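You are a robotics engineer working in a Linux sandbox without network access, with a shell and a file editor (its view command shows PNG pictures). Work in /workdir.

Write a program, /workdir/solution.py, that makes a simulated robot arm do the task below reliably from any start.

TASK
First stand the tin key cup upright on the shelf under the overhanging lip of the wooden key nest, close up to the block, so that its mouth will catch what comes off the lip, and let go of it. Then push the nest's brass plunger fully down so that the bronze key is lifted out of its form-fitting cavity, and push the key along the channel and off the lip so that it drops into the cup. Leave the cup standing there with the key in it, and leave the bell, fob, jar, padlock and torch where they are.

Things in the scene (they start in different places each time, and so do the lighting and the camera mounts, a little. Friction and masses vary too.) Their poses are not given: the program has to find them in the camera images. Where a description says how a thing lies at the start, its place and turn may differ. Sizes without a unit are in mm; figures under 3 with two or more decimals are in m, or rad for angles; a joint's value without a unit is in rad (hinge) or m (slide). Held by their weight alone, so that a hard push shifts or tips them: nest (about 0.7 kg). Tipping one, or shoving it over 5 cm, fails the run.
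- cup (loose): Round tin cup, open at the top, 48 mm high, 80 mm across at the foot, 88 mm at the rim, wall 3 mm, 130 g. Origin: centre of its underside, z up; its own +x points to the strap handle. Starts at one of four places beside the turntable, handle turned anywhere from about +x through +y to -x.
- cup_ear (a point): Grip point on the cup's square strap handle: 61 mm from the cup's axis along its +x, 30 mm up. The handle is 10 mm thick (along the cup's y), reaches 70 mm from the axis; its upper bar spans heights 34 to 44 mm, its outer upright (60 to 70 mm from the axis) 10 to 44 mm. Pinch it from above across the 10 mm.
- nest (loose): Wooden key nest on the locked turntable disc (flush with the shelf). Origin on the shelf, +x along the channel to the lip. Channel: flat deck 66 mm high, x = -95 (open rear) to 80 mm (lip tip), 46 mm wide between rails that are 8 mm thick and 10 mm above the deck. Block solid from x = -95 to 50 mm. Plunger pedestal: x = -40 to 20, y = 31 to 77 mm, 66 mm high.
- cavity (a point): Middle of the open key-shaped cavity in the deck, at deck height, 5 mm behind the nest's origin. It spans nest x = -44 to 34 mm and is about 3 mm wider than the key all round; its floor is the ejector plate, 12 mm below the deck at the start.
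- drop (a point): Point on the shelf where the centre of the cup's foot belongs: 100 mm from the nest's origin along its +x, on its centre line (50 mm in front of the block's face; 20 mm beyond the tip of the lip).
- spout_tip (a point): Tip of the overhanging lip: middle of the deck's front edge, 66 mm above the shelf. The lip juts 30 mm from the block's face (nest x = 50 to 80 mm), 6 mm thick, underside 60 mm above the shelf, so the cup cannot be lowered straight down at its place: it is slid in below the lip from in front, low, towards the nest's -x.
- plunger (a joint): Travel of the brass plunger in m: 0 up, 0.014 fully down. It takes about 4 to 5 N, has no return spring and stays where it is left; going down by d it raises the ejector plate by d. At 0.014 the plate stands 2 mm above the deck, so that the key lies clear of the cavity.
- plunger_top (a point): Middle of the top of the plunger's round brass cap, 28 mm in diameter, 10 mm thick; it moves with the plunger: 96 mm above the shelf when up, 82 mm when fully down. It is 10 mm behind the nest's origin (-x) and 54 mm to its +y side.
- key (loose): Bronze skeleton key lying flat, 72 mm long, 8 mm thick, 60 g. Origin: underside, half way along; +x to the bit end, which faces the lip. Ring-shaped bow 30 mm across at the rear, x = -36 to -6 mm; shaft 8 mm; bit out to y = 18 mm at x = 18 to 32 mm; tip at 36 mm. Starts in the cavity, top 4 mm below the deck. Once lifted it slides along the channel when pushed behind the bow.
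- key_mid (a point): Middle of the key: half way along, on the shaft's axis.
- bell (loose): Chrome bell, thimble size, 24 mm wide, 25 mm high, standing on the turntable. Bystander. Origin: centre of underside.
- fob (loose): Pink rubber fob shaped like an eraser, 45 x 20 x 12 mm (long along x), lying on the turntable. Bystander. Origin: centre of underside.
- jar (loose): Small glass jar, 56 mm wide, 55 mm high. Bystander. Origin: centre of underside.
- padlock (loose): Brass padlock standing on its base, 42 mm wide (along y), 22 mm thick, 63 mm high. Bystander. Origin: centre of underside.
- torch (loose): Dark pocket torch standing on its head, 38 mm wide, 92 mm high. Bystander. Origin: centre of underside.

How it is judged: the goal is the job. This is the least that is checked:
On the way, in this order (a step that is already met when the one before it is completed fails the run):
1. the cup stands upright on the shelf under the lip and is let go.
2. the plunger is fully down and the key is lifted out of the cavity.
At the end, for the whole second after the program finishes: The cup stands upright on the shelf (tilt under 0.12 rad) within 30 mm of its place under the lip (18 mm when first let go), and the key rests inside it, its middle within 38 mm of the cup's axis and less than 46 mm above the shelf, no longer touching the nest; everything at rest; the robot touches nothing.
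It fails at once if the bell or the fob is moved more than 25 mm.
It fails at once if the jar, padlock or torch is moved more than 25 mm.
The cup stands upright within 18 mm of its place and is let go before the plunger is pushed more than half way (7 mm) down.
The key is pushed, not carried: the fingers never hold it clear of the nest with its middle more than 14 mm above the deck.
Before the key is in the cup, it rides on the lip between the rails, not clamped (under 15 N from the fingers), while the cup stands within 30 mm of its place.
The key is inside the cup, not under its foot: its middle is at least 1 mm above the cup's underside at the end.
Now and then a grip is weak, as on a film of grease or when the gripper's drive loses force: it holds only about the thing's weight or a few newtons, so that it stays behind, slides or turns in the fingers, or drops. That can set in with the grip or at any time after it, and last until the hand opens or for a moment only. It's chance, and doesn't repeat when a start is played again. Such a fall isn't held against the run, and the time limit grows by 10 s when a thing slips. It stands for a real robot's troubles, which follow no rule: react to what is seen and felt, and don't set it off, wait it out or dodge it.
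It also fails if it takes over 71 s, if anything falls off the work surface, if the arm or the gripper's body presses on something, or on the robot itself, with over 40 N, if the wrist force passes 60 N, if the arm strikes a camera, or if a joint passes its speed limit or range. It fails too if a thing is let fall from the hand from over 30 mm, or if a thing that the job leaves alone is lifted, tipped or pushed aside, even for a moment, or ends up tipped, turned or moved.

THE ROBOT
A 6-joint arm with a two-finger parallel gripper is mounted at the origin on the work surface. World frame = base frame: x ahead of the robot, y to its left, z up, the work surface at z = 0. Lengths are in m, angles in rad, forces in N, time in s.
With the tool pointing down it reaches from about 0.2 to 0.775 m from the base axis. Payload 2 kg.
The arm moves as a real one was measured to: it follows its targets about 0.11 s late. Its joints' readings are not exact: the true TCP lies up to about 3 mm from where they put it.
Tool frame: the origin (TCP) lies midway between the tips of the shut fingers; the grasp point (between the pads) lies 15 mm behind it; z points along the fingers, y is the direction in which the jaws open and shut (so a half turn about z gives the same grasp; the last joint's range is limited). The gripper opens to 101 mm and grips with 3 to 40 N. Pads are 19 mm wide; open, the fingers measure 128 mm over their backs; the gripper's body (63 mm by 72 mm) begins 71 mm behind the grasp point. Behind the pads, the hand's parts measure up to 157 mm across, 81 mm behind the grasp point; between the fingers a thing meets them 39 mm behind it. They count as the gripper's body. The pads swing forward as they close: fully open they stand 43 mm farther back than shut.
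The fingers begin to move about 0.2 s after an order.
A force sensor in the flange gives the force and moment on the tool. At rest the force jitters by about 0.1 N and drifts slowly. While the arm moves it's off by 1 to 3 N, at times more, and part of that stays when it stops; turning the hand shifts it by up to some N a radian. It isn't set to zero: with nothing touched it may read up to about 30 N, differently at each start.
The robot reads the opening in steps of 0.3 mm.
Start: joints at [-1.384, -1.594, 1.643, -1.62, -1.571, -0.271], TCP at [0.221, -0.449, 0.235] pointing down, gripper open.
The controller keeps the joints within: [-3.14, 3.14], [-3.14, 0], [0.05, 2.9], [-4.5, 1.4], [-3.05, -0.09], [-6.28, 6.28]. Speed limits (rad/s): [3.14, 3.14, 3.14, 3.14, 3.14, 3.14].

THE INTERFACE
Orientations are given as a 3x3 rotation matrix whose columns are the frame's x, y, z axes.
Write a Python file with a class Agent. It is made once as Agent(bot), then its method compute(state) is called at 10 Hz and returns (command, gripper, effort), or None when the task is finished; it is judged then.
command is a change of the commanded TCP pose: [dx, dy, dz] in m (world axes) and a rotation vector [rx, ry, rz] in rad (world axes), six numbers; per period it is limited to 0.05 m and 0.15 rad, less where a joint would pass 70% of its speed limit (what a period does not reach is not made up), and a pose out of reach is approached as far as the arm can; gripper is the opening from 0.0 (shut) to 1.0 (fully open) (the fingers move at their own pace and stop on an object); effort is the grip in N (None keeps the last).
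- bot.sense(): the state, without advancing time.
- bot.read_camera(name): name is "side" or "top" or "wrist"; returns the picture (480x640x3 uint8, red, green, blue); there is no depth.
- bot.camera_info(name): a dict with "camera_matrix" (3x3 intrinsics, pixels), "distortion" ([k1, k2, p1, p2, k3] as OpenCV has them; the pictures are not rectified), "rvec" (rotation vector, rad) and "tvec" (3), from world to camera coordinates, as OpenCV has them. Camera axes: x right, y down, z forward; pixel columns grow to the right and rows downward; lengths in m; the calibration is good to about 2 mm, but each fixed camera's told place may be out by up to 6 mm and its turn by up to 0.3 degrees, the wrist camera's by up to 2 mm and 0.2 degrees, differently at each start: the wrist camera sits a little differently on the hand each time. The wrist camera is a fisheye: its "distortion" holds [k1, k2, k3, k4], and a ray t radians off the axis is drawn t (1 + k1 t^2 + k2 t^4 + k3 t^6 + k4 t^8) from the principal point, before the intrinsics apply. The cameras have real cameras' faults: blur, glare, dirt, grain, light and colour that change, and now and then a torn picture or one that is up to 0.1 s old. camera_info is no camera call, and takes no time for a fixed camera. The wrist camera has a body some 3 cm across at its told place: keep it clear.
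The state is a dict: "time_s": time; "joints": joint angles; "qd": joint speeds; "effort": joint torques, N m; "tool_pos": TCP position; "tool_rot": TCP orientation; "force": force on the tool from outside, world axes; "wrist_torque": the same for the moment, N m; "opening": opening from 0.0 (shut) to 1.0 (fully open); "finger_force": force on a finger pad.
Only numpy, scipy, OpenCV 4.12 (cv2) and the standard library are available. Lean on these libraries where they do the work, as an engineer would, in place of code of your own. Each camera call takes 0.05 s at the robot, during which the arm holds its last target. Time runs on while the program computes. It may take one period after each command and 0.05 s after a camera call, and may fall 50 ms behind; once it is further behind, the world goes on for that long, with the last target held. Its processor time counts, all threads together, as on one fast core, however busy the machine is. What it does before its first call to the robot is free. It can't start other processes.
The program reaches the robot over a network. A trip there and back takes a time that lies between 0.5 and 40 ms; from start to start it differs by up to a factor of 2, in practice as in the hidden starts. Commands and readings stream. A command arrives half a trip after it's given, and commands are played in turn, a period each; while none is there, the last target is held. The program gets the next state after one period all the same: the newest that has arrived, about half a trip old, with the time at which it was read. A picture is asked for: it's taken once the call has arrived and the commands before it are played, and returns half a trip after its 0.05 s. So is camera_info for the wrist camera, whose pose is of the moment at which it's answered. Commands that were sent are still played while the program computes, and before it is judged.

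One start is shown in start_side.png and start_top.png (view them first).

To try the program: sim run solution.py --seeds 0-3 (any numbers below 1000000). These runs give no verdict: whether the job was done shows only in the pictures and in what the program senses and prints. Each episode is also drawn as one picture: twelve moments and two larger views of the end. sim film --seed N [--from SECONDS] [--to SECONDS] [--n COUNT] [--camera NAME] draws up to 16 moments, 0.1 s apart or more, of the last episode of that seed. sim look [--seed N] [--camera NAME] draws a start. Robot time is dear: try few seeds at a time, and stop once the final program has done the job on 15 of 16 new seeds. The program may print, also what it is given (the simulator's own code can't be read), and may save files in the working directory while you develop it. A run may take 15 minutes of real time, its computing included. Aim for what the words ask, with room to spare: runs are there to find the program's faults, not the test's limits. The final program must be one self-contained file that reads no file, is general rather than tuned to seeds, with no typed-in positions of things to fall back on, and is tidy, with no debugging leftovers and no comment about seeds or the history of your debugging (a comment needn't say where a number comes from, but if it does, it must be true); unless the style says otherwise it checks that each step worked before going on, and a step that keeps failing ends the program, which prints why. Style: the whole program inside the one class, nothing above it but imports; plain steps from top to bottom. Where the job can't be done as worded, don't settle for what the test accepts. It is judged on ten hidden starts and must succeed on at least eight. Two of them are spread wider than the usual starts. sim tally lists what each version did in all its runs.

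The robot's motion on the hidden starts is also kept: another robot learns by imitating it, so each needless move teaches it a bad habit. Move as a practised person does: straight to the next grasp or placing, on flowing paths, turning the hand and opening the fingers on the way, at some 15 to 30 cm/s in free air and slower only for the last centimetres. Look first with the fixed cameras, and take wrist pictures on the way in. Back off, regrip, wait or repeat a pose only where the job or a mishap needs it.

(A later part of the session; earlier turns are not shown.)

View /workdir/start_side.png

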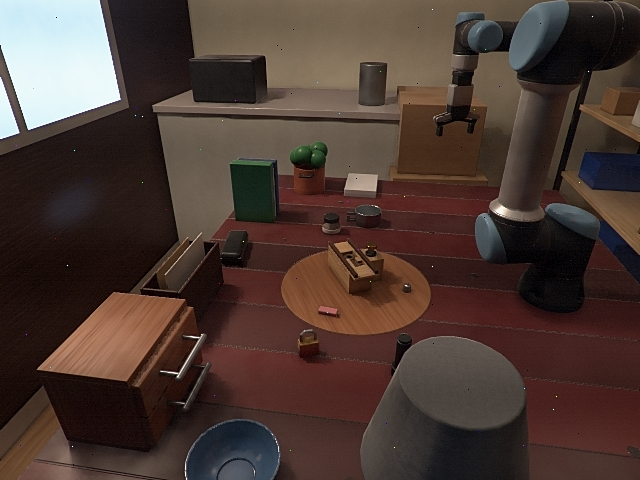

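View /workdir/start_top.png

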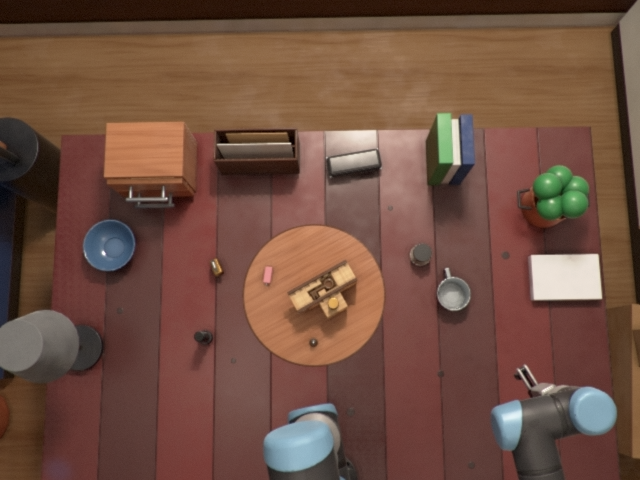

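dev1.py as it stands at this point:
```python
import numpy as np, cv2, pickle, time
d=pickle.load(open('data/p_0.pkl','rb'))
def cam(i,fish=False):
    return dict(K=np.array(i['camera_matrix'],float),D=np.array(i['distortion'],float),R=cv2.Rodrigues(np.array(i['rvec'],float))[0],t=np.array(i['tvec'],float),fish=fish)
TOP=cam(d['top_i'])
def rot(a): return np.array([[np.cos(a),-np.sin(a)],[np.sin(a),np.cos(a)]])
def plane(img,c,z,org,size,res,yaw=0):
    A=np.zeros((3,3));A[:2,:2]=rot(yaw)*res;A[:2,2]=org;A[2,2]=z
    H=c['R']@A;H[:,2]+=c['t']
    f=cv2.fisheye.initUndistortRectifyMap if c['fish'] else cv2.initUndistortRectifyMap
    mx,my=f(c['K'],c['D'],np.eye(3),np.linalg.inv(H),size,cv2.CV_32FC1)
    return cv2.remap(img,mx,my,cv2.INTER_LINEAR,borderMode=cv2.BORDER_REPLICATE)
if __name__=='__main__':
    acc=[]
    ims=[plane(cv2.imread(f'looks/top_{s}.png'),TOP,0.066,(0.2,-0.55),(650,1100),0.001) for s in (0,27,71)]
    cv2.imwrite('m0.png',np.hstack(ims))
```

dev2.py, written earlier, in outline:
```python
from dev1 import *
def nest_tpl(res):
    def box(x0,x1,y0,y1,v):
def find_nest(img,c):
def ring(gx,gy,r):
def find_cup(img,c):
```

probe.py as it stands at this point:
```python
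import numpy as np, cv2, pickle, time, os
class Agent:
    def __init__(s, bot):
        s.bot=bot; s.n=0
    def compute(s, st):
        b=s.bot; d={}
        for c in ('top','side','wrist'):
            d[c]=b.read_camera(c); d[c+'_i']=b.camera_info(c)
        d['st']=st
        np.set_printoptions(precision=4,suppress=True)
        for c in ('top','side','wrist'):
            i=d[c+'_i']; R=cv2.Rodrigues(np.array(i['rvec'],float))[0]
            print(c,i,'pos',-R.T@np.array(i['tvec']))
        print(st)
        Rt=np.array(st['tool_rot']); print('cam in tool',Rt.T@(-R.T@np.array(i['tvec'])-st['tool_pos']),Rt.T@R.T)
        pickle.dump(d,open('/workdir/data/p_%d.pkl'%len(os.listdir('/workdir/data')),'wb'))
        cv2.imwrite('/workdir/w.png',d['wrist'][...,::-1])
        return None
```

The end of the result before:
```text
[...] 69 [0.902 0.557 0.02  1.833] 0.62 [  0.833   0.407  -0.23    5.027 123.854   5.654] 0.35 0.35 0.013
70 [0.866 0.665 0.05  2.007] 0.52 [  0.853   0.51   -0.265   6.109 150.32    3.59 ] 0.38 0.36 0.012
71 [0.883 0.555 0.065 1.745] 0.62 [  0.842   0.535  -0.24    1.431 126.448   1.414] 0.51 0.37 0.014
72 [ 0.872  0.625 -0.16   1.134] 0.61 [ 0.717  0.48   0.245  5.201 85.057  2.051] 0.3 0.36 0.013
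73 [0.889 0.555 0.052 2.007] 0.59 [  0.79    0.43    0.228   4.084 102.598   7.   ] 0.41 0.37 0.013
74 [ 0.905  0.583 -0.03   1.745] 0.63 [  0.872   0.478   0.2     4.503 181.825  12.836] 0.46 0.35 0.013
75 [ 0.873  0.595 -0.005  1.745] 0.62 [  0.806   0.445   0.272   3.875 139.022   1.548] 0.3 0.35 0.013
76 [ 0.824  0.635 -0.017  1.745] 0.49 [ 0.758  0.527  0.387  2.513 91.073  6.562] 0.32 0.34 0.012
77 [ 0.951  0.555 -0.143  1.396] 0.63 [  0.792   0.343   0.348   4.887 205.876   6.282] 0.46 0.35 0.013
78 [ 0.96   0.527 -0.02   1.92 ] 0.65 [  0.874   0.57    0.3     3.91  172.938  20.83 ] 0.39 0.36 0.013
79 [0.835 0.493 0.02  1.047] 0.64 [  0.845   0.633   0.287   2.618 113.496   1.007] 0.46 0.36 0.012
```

```bash
cd /workdir; (cat <<'E'
import numpy as np, cv2, pickle, time, os
from scipy.spatial.transform import Rotation as Rot
E
sed -n '3,4p;6,13p' dev1.py | sed '/^if __name__/d'; sed -n '2,/^if __name__/p' dev2.py | sed '$d'; cat <<'E'
class Agent:
    def __init__(s, bot):
        s.bot=bot; s.g=s.run(); s.log=[]; s.grip=1.; s.tr=[]
    def compute(s, st):
        s.st=st
        if hasattr(s,'p'): s.tr.append((st,s.p.copy(),s.yaw))
        return next(s.g,None)
    def snap(s,tag,c='wrist'):
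        t0=s.bot.sense()['time_s']; im=s.bot.read_camera(c); t1=s.bot.sense()['time_s']; i=s.bot.camera_info(c); st=s.bot.sense()
        s.log.append(dict(tag=tag,img=im,info=i,st=st)); print(tag,t0,t1,st['time_s']); return im,cam(i,c=='wrist')
    def move(s,p,yaw,v=.25):
        p0,y0=s.p.copy(),s.yaw; p=np.array(p)
        n=int(np.ceil(10*1.5*max(np.linalg.norm(p-p0)/v,abs(yaw-y0)/1.3)))+1
        for k in range(1,n+1):
            u=k/n;u=u*u*(3-2*u); q=p0+u*(p-p0); y=y0+u*(yaw-y0)
            c=[*(q-s.p),0,0,y-s.yaw]; s.p,s.yaw=q,y
            yield c,s.grip,20
    def wait(s,n):
        for _ in range(n): yield [0]*6,s.grip,20
    def run(s):
        s.p=np.array(s.st['tool_pos']); R=s.st['tool_rot']; s.yaw=np.arctan2(R[1,0],R[0,0])
        s.snap('side','side'); im,c=s.snap('top','top'); n,_=find_nest(im,c); cp,_=find_cup(im,c)
        print(n,cp); s.log[-1]['n']=n; s.log[-1]['c']=cp
        u=lambda a:np.array([np.cos(a),np.sin(a)])
        near=lambda a:s.yaw+(a-s.yaw+np.pi)%(2*np.pi)-np.pi
        e=np.array(cp[1:3])+.061*u(cp[3]); s.grip=.35
        yield from s.move([*e,.14],near(cp[3]+np.pi)); yield from s.wait(3); s.snap('cup14')
        yield from s.move([*e,.09],s.yaw); yield from s.wait(3); s.snap('cup9')
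        yield from s.move([*e,.13],s.yaw); s.grip=0
        yield from s.move([*(n[1:3]+.2*u(n[3])),.13],near(n[3]+np.pi)); yield from s.wait(3); s.snap('front')
        yield from s.move([*(n[1:3]+rot(n[3])@[-.01,.054]),.125],s.yaw+np.pi/2); yield from s.wait(3); s.snap('pl'); s.snap('top2','top')
        pickle.dump((s.log,s.tr),open('/workdir/data/h_%d.pkl'%len(os.listdir('/workdir/data')),'wb'))
E
) > probe2.py; sim run probe2.py --seeds 0-3; ls data; python3 -c "
import cv2,numpy as np,pickle,glob
rows=[]
for f in sorted(glob.glob('data/h_*')):
  L,tr=pickle.load(open(f,'rb')); rows.append(np.hstack([l['img'][40:400,120:520,::-1] for l in L[2:6]]))
cv2.imwrite('m0.png',np.vstack(rows))"
```

View /workdir/m0.png

```text
seed 0: ran (13.0 s, 0.39 s of it while the program computed)
  peaks (forces smoothed over 0.04 s; joint_speed as a share of its limit): {'wrist_N': 0.83, 'joint_speed': 0.45}
  printed:
    side 0.0 0.075 0.075
    top 0.075 0.1667 0.1667
    [ 0.82404935  0.595      -0.135       1.04719755] (0.84006667137146, np.float64(0.39), np.float64(-0.21250000000000002), np.float64(4.39822971502571), np.float32(171.33197), np.float32(2.0690556))
    cup14 3.7583 3.85 3.8917
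    cup9 4.6917 4.7833 4.825
    front 9.025 9.125 9.1583
    pl 11.4583 11.55 11.5917
    top2 11.5917 11.6833 11.6833
seed 1: ran (10.9 s, 0.39 s of it while the program computed)
  peaks (forces smoothed over 0.04 s; joint_speed as a share of its limit): {'wrist_N': 0.84, 'joint_speed': 0.46}
  printed:
    side 0.0 0.075 0.075
    top 0.075 0.1667 0.1667
    [ 0.9379223   0.6075     -0.0775      2.00712864] (0.8390054702758789, np.float64(0.47250000000000003), np.float64(-0.3075), np.float64(2.6179938779914944), np.float32(107.77012), np.float32(2.170189))
    cup14 2.6583 2.75 2.7917
    cup9 3.5917 3.6833 3.725
    front 6.925 7.025 7.0583
    pl 9.3583 9.45 9.4917
    top2 9.4917 9.5833 9.5833
seed 2: ran (13.51 s, 0.4 s of it while the program computed)
  peaks (forces smoothed over 0.04 s; joint_speed as a share of its limit): {'wrist_N': 0.84, 'joint_speed': 0.47}
  printed:
    side 0.0 0.075 0.075
    top 0.075 0.1667 0.1667
    [ 0.96833611  0.48       -0.13        1.13446401] (0.8226490020751953, np.float64(0.46499999999999997), np.float64(0.275), np.float64(0.9424777960769379), np.float32(163.39812), np.float32(9.322982))
    cup14 5.9667 6.0583 6.1
    cup9 6.9 6.9917 7.0333
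    front 9.5333 9.6333 9.6667
    pl 11.9667 12.0583 12.1
    top2 12.1 12.1917 12.1917
seed 3: ran (14.53 s, 0.42 s of it while the program computed)
  peaks (forces smoothed over 0.04 s; joint_speed as a share of its limit): {'wrist_N': 0.84, 'joint_speed': 0.48}
  printed:
    side 0.0 0.075 0.075
    top 0.075 0.1667 0.1667
    [ 0.93166518  0.5275     -0.1275      1.65806279] (0.8135570287704468, np.float64(0.4), np.float64(0.365), np.float64(2.0943951023931953), np.float32(153.53441), np.float32(1.9284649))
    cup14 6.3917 6.4833 6.525
    cup9 7.325 7.4167 7.4583
    front 10.5583 10.6583 10.6917
    pl 12.9917 13.0833 13.125
    top2 13.125 13.2167 13.2167
seed 0 drawn, picture: /workdir/pics/film_5_0.png
seed 1 drawn, picture: /workdir/pics/film_5_1.png
seed 2 drawn, picture: /workdir/pics/film_5_2.png
seed 3 drawn, picture: /workdir/pics/film_5_3.png
4 run
h_1.pkl
h_2.pkl
h_3.pkl
h_4.pkl
p_0.pkl
```

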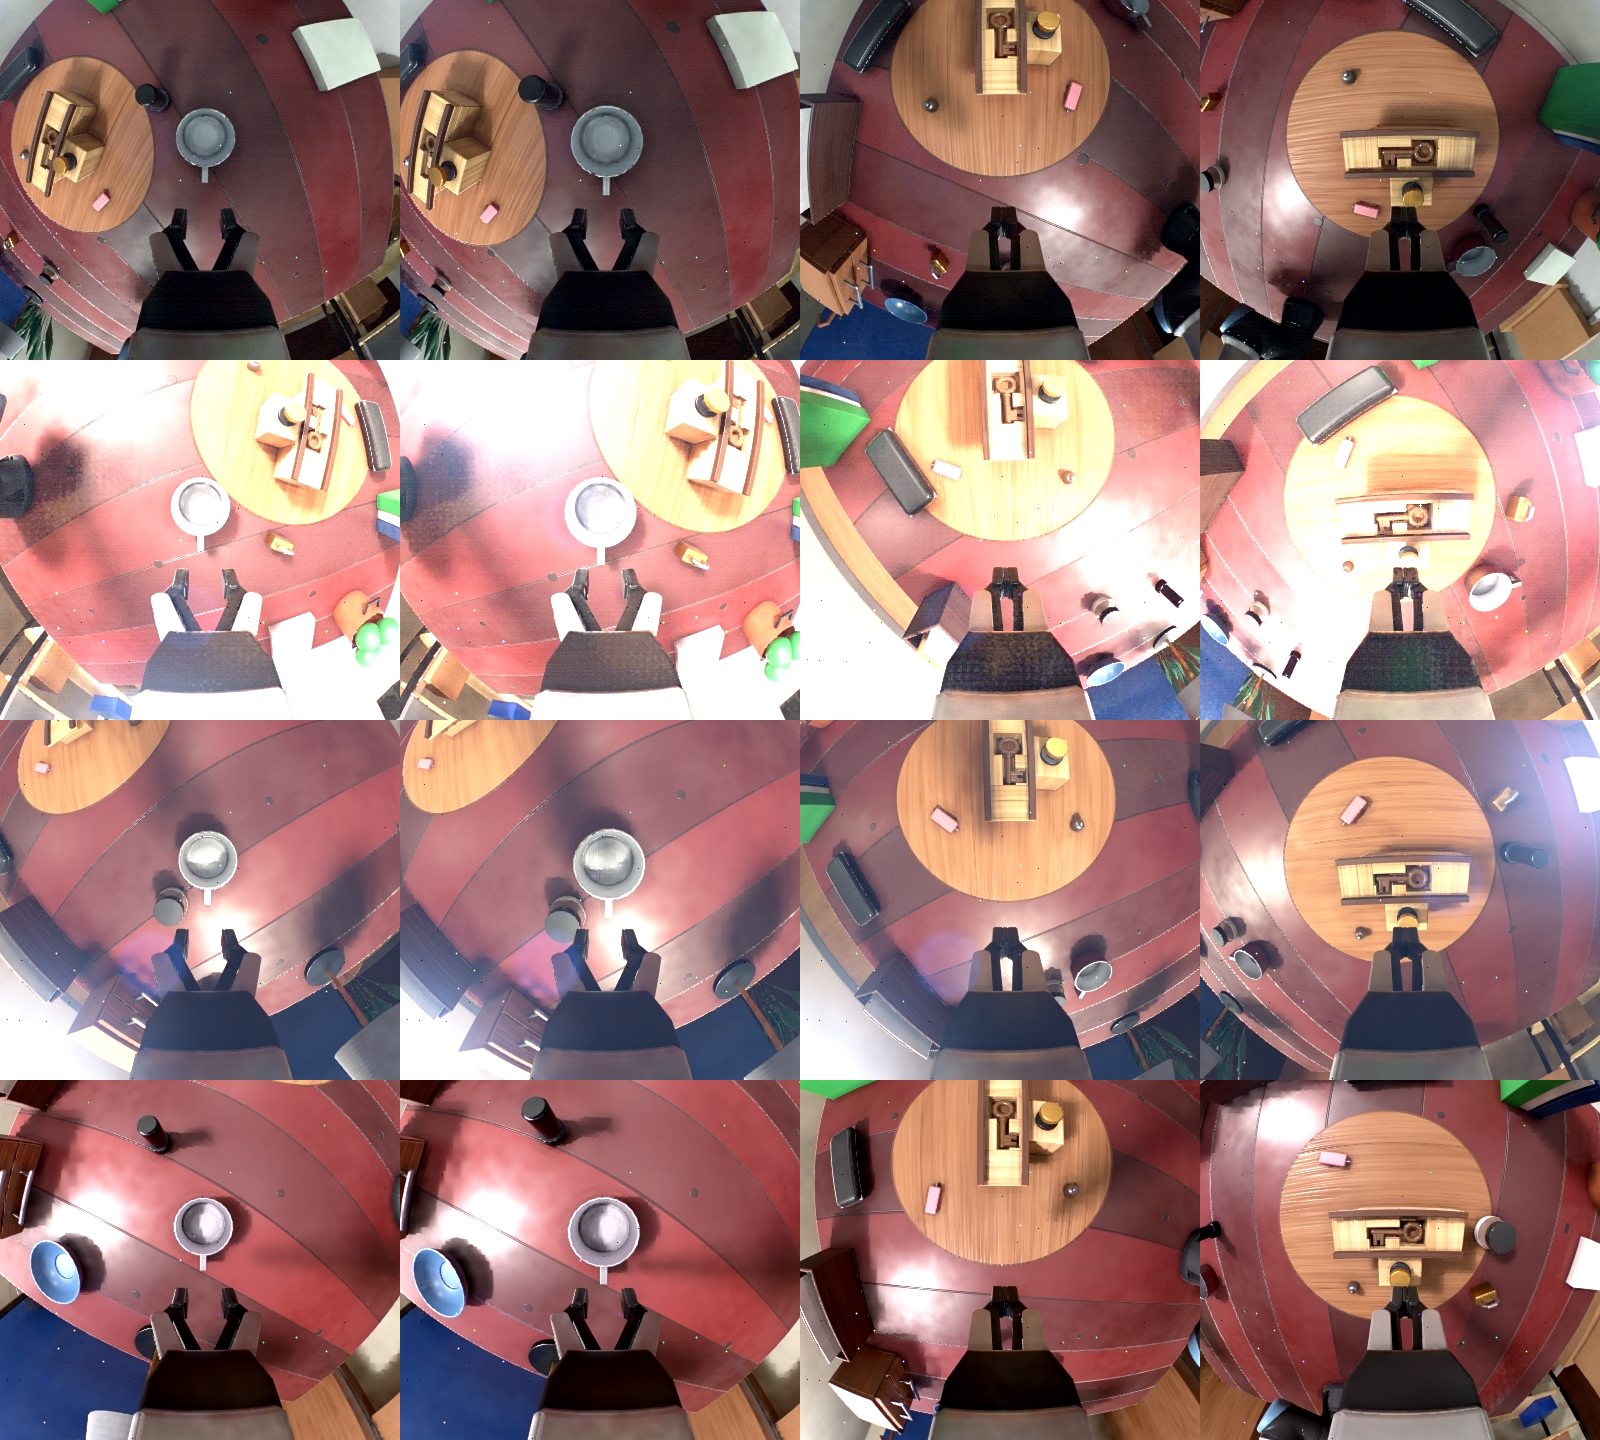

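```bash
cd /workdir; cat > dev3.py <<'E'
from dev1 import *
import glob
np.set_printoptions(precision=4,suppress=True,linewidth=150)
rows=[]
for f in sorted(glob.glob('data/h_*')):
    L,tr=pickle.load(open(f,'rb')); n=L[1]['n']; cp=L[1]['c']; row=[]
    for l in L[2:6]:
        c=cam(l['info'],True); st=l['st']; Rt=st['tool_rot']
        print(l['tag'],Rt.T@(-c['R'].T@c['t']-st['tool_pos']),cv2.Rodrigues(c['R']@Rt)[0].ravel(),st['tool_pos'],st['opening'],st['force'],st['wrist_torque'])
        if l['tag'][:3]=='cup': row.append(plane(l['img'],c,.048,np.array(cp[1:3])+rot(cp[3])@[-.06,-.06],(420,360),.001/3,cp[3]))
        else: row.append(plane(l['img'],c,.066,n[1:3]+rot(n[3])@[-.105,-.04],(630,360),.001/3,n[3]))
    rows.append(np.hstack(row[1:]))
cv2.imwrite('m0.png',np.vstack(rows)[...,::-1])
for st,p,y in tr[55:110]:
    R=st['tool_rot'];print(round(st['time_s'],3),p,(st['tool_pos']-p)*1000,round(np.arctan2(R[1,0],R[0,0])-y,3),st['force'].round(1),st['wrist_torque'].round(3),round(st['opening'],3))
E
python3 dev3.py
```

View /workdir/m0.png

```text
cup14 [ 0.098  -0.0057 -0.1744] [ 0.3458  0.3451 -1.543 ] [ 0.4197 -0.277   0.14  ] 0.3496428571428571 [ 3.4892 -7.74   -5.0646] [ 0.0313  0.0477 -0.0424]
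cup9 [ 0.098  -0.0057 -0.1744] [ 0.3458  0.3451 -1.543 ] [ 0.4197 -0.277   0.09  ] 0.3496428571428571 [ 4.5486 -7.2082 -4.817 ] [ 0.0278  0.034  -0.0273]
front [ 0.098  -0.0057 -0.1744] [ 0.3458  0.3451 -1.543 ] [0.523  0.1038 0.13  ] -0.0 [  1.7714 -10.8847  -4.8928] [ 0.0233  0.017  -0.0056]
pl [ 0.098  -0.0058 -0.1744] [ 0.3458  0.3451 -1.543 ] [ 0.5628 -0.1094  0.125 ] -0.0 [ 2.9527 -0.824  -4.9232] [-0.0084  0.0714 -0.026 ]
cup14 [ 0.098  -0.0058 -0.1744] [ 0.3458  0.3451 -1.543 ] [ 0.3712 -0.2705  0.14  ] 0.3496428571428571 [ -4.2281  -3.9058 -19.3269] [-0.2326 -0.0017  0.0499]
cup9 [ 0.098  -0.0057 -0.1744] [ 0.3458  0.3451 -1.543 ] [ 0.3711 -0.2705  0.09  ] 0.3496428571428571 [ -4.2516  -3.5303 -18.6907] [-0.2157 -0.0043  0.0499]
front [ 0.098  -0.0057 -0.1744] [ 0.3458  0.3451 -1.543 ] [0.695  0.0382 0.13  ] -0.0 [ 12.4778   5.371  -18.9856] [ 0.3249 -0.2825  0.1268]
pl [ 0.098  -0.0057 -0.1744] [ 0.3458  0.3451 -1.543 ] [ 0.5432 -0.1167  0.125 ] -0.0 [  0.3178  11.3167 -19.1022] [0.2631 0.1334 0.0769]
cup14 [ 0.098  -0.0057 -0.1744] [ 0.3458  0.3451 -1.543 ] [0.5009 0.3243 0.14  ] 0.3496428571428571 [ -2.6927  -5.9155 -15.8268] [-0.114  -0.1905  0.0962]
cup9 [ 0.098  -0.0057 -0.1744] [ 0.3458  0.3451 -1.543 ] [0.5008 0.3243 0.09  ] 0.3496428571428571 [ -2.3084  -5.3977 -15.8356] [-0.119  -0.187   0.0818]
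front [ 0.098  -0.0057 -0.1744] [ 0.3458  0.3451 -1.543 ] [0.5645 0.0513 0.13  ] -0.0 [ -2.4404  -5.0652 -16.0176] [-0.0805 -0.2122  0.0927]
pl [ 0.098  -0.0057 -0.1744] [ 0.3458  0.3451 -1.543 ] [ 0.4268 -0.1162  0.125 ] -0.0 [  0.5297  -2.4583 -16.0911] [ 0.2295 -0.1157  0.022 ]
cup14 [ 0.098  -0.0057 -0.1744] [ 0.3458  0.3452 -1.543 ] [0.3695 0.4178 0.14  ] 0.3496428571428571 [ 5.1793 -0.3775  0.6446] [-0.0088 -0.0481  0.0402]
cup9 [ 0.098  -0.0057 -0.1744] [ 0.3458  0.3451 -1.543 ] [0.3695 0.4178 0.09  ] 0.3496428571428571 [ 5.0378 -0.1686  0.3891] [-0.0072 -0.0456  0.0453]
front [ 0.098  -0.0057 -0.1744] [ 0.3458  0.3451 -1.543 ] [0.5101 0.0717 0.13  ] -0.0 [ 5.086  -0.1142  0.1469] [ 0.0042 -0.048   0.0366]
pl [ 0.098  -0.0057 -0.1744] [ 0.3458  0.3451 -1.543 ] [ 0.4746 -0.1422  0.125 ] -0.0 [ 2.9871  0.7375 -0.0854] [ 0.0141 -0.0334  0.0156]
6.192 [0.3695 0.4178 0.14  ] [-0.1173 -0.6117  0.0353] 0.0 [ 5.5 -0.2  0.7] [ 0.014 -0.048  0.039] 0.35
6.292 [0.3695 0.4178 0.14  ] [-0.0301 -0.1019 -0.0138] 0.0 [ 5.2 -0.3  0.6] [-0.007 -0.045  0.039] 0.35
6.392 [0.3695 0.4178 0.14  ] [-0.01   -0.014  -0.0088] 0.0 [ 5.3 -0.4  0.5] [-0.011 -0.047  0.039] 0.35
6.625 [0.3695 0.4178 0.1348] [0.035  0.025  5.0798] 0.0 [5.3 0.  1.3] [-0.012 -0.049  0.052] 0.35
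6.725 [0.3695 0.4178 0.1224] [ 0.1036  0.0802 14.3052] 0.0 [5.6 0.4 1.2] [-0.01  -0.047  0.037] 0.35
6.825 [0.3695 0.4178 0.1076] [ 0.2174  0.1587 20.1363] 0.0 [ 4.8 -0.3  0.4] [-0.018 -0.04   0.041] 0.35
6.925 [0.3695 0.4178 0.0952] [ 0.157   0.117  19.2872] 0.0 [5.5 0.  0.6] [-0.005 -0.034  0.039] 0.35
7.025 [0.3695 0.4178 0.09  ] [ 0.0086  0.0068 11.4383] 0.0 [ 6.3 -1.1 -0.6] [-0.008 -0.055  0.045] 0.35
7.125 [0.3695 0.4178 0.09  ] [-0.1365 -0.1013  3.1556] -0.0 [ 5.9 -0.1 -1.4] [-0.007 -0.053  0.04 ] 0.35
7.225 [0.3695 0.4178 0.09  ] [-0.1114 -0.084   0.436 ] -0.0 [5.9 0.3 0.3] [-0.001 -0.055  0.043] 0.35
7.325 [0.3695 0.4178 0.09  ] [-0.0309 -0.0284  0.0468] -0.0 [ 5.5 -0.3  0.5] [-0.007 -0.05   0.04 ] 0.35
7.558 [0.3695 0.4178 0.0963] [-0.0751 -0.0511 -6.1114] 0.0 [ 5.5 -0.3 -0.3] [-0.004 -0.054  0.038] 0.35
7.658 [0.3695 0.4178 0.11  ] [ -0.1443  -0.1146 -16.1452] -0.0 [ 4.8 -0.5 -1.1] [-0.006 -0.05   0.041] 0.35
7.758 [0.3695 0.4178 0.1237] [ -0.0907  -0.0776 -19.8063] -0.0 [ 4.4 -0.2 -0.6] [ 0.002 -0.039  0.037] 0.35
7.858 [0.3695 0.4178 0.13  ] [  0.0932   0.0651 -12.9902] 0.0 [ 4.4 -1.3  0.6] [-0.002 -0.046  0.042] 0.35
7.958 [0.3702 0.4161 0.13  ] [-0.4376  1.8052 -3.6612] 0.002 [4.8 0.1 1.1] [ 0.022 -0.035  0.04 ] 0.35
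8.058 [0.3723 0.411  0.13  ] [-2.1524  5.757  -0.4914] 0.007 [5.2 0.2 0.2] [ 0.048 -0.018  0.029] 0.35
8.158 [0.3755 0.403  0.13  ] [-4.0442 10.1456 -0.0523] 0.013 [ 4.7  0.4 -0.4] [ 0.079 -0.028  0.039] 0.289
8.258 [0.3799 0.3922 0.13  ] [-5.7862 14.2602 -0.0291] 0.018 [3.5 1.6 0.4] [ 0.063 -0.016  0.046] 0.164
8.358 [0.3853 0.379  0.13  ] [-7.2668 17.9972 -0.0069] 0.023 [5.7 0.6 0.5] [ 0.05  -0.021  0.045] 0.037
8.458 [0.3915 0.3638 0.13  ] [-8.5699 21.2953  0.0053] 0.027 [5.1 0.8 0.5] [ 0.059 -0.019  0.041] 0.0
8.558 [0.3984 0.3467 0.13  ] [-9.6839 24.1476  0.0105] 0.031 [ 6.5  0.5 -0.2] [ 0.049 -0.027  0.041] -0.0
8.658 [0.4059 0.3281 0.13  ] [-10.6204  26.5554   0.0173] 0.034 [4.9 1.5 0.5] [ 0.041 -0.022  0.049] -0.0
8.758 [0.414  0.3083 0.13  ] [-11.3745  28.5231   0.0284] 0.036 [ 5.1  0.7 -0.1] [ 0.03  -0.04   0.043] -0.0
8.858 [0.4224 0.2876 0.13  ] [-11.9628  30.0479   0.0294] 0.038 [ 4.7  0.3 -0.5] [ 0.025 -0.032  0.035] -0.0
8.958 [0.431  0.2664 0.13  ] [-12.3719  31.1336   0.032 ] 0.039 [ 6.9 -0.1 -0.1] [ 0.01  -0.038  0.036] -0.0
9.058 [0.4398 0.2448 0.13  ] [-12.6091  31.7768   0.03  ] 0.04 [ 6.2  1.8 -0.1] [ 0.009 -0.044  0.046] -0.0
9.158 [0.4485 0.2232 0.13  ] [-12.6746  31.9667   0.0265] 0.04 [6.  0.1 0.7] [ 0.003 -0.041  0.041] -0.0
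9.258 [0.4572 0.2019 0.13  ] [-12.5299  31.7267   0.0607] 0.04 [4.5 0.3 0.1] [-0.012 -0.043  0.037] -0.0
9.358 [0.4656 0.1812 0.13  ] [-12.285   31.0224   0.0255] 0.039 [4.2 0.1 1.2] [-0.015 -0.049  0.04 ] -0.0
9.458 [0.4736 0.1615 0.13  ] [-11.8402  29.8798   0.0143] 0.038 [ 5.2 -0.9  0.6] [-0.017 -0.053  0.042] -0.0
9.558 [0.4812 0.1429 0.13  ] [-11.2128  28.2858   0.0159] 0.036 [ 5.7 -2.   1.9] [-0.03  -0.067  0.043] -0.0
9.658 [0.4881 0.1258 0.13  ] [-10.408   26.2382   0.0127] 0.033 [ 4.9 -0.4  0.8] [-0.038 -0.071  0.044] -0.0
9.758 [0.4943 0.1105 0.13  ] [-9.4318 23.7438  0.0067] 0.03 [5.6 0.1 1.5] [-0.037 -0.061  0.038] -0.0
9.858 [0.4997 0.0974 0.13  ] [-8.2764 20.7948  0.0028] 0.026 [ 5.7 -1.   0.4] [-0.052 -0.071  0.046] -0.0
9.958 [0.504  0.0866 0.13  ] [-6.9421 17.408  -0.0045] 0.022 [ 5.5 -1.3 -0.7] [-0.051 -0.073  0.043] -0.0
10.058 [0.5073 0.0785 0.13  ] [-5.4286 13.5606 -0.0102] 0.017 [ 5.6  0.4 -0.4] [-0.054 -0.075  0.045] -0.0
10.158 [0.5094 0.0735 0.13  ] [-3.7229  9.28   -0.0168] 0.012 [ 5.8 -0.9 -0.4] [-0.071 -0.093  0.047] -0.0
10.258 [0.5101 0.0717 0.13  ] [-1.8378  4.551  -0.0212] 0.006 [ 6.  -1.8  0.6] [-0.076 -0.087  0.042] -0.0
10.358 [0.5101 0.0717 0.13  ] [-0.494   1.1913 -0.0278] 0.001 [ 5.2 -1.1 -0. ] [-0.044 -0.077  0.043] -0.0
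10.458 [0.5101 0.0717 0.13  ] [-0.0835  0.1753 -0.0257] 0.0 [ 4.6 -0.4  0.1] [-0.012 -0.054  0.038] -0.0
10.558 [0.5101 0.0717 0.13  ] [-0.0177  0.0208 -0.0133] 0.0 [5.1 0.1 0.1] [-0.001 -0.055  0.039] -0.0
10.792 [0.5098 0.0702 0.13  ] [0.2501 1.5022 0.0364] -0.011 [ 4.9  0.3 -0.1] [ 0.019 -0.054  0.038] -0.0
10.892 [0.5091 0.0657 0.1299] [0.8177 4.9719 0.1119] -0.036 [ 5.4  0.2 -0.3] [ 0.051 -0.066  0.042] -0.0
10.992 [0.5079 0.0587 0.1297] [1.4566 8.8007 0.2065] -0.064 [ 6.3 -0.2  0.2] [ 0.051 -0.066  0.044] -0.0
11.092 [0.5064 0.0495 0.1295] [ 2.0453 12.2924  0.2844] -0.089 [ 5.4 -0.  -0.8] [ 0.059 -0.07   0.048] -0.0
11.192 [0.5045 0.0383 0.1292] [ 2.5697 15.3271  0.3542] -0.112 [ 5.9  1.5 -0.2] [ 0.056 -0.068  0.048] -0.0
11.292 [0.5024 0.0255 0.1289] [ 3.0116 17.8847  0.4119] -0.131 [ 4.4  0.3 -0.7] [ 0.044 -0.06   0.046] -0.0
11.392 [0.5001 0.0115 0.1286] [ 3.3935 19.9726  0.4778] -0.146 [ 5.5  0.2 -0.4] [ 0.029 -0.06   0.036] -0.0
11.492 [ 0.4976 -0.0036  0.1282] [ 3.6803 21.5864  0.5175] -0.158 [4.2 0.3 0.1] [ 0.038 -0.052  0.041] -0.0
11.592 [ 0.495  -0.0192  0.1279] [ 3.8853 22.7244  0.5396] -0.167 [ 5.   0.6 -0.1] [ 0.023 -0.051  0.039] -0.0
11.692 [ 0.4923 -0.0352  0.1275] [ 4.0295 23.3891  0.5759] -0.172 [5.5 1.6 0.2] [ 0.021 -0.058  0.034] -0.0
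11.792 [ 0.4897 -0.0512  0.1271] [ 4.0588 23.5864  0.5693] -0.173 [ 3.1  1.2 -0.6] [ 0.01  -0.049  0.039] -0.0
11.892 [ 0.4871 -0.0669  0.1268] [ 4.0131 23.3118  0.5527] -0.171 [6.7 1.1 0.4] [ 0.01  -0.045  0.036] -0.0
11.992 [ 0.4846 -0.0819  0.1264] [ 3.8895 22.5603  0.538 ] -0.166 [ 4.8  2.1 -1.3] [-0.   -0.04  0.03] -0.0
```

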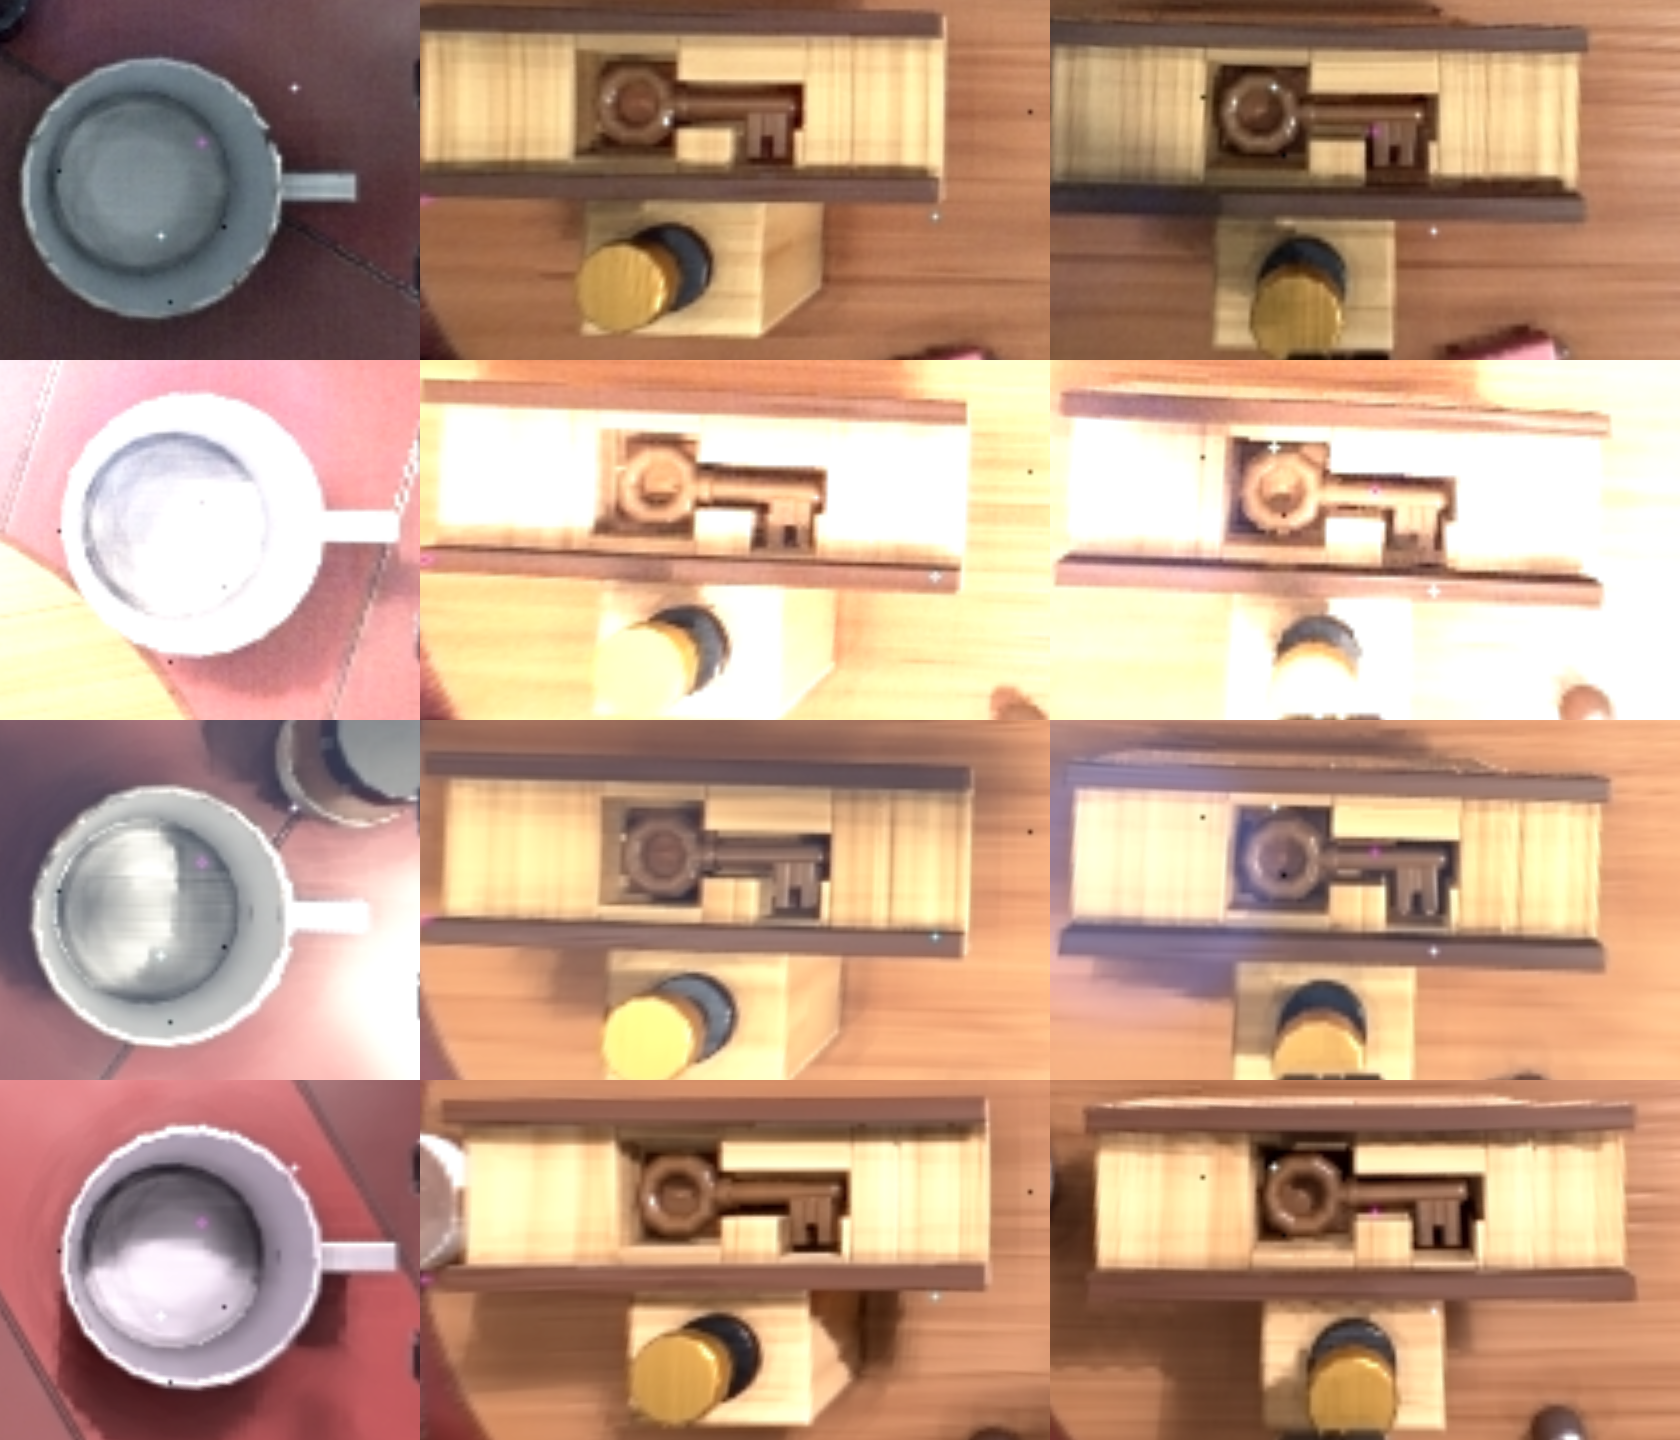

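```bash
cd /workdir; cat > dev4.py <<'E'
from dev2 import *
import sys
def resid(img,c):
    v=plane(img,c,0.04,ORG,SIZE,RES)
    v=cv2.GaussianBlur(v,(0,0),1.0)
    bg=cv2.medianBlur(v,45).astype(np.float32); f=cv2.medianBlur(v,5).astype(np.float32)
    k=np.clip((f*bg).sum(2)/(bg*bg).sum(2),.62,1.1)
    r=np.linalg.norm(f-k[...,None]*bg,axis=2)/(np.linalg.norm(bg,axis=2)+40)
    return v,r
if __name__=='__main__':
  S=[0,3,6,9,11,13,18,22,27,31,32,41,56,59,65,71,72,76,77,39]
  o=[]
  for s in S:
    img=cv2.imread(f'looks/top_{s}.png')[...,::-1].copy(); v,r=resid(img,TOP)
    o.append(np.hstack([v[...,::-1],cv2.applyColorMap(np.clip(r*1500,0,255).astype(np.uint8),cv2.COLORMAP_INFERNO)]))
  cv2.imwrite('m0.png',np.vstack([np.hstack(o[i*4:i*4+4]) for i in range(5)]))
E
python3 dev4.py
```

View /workdir/m0.png

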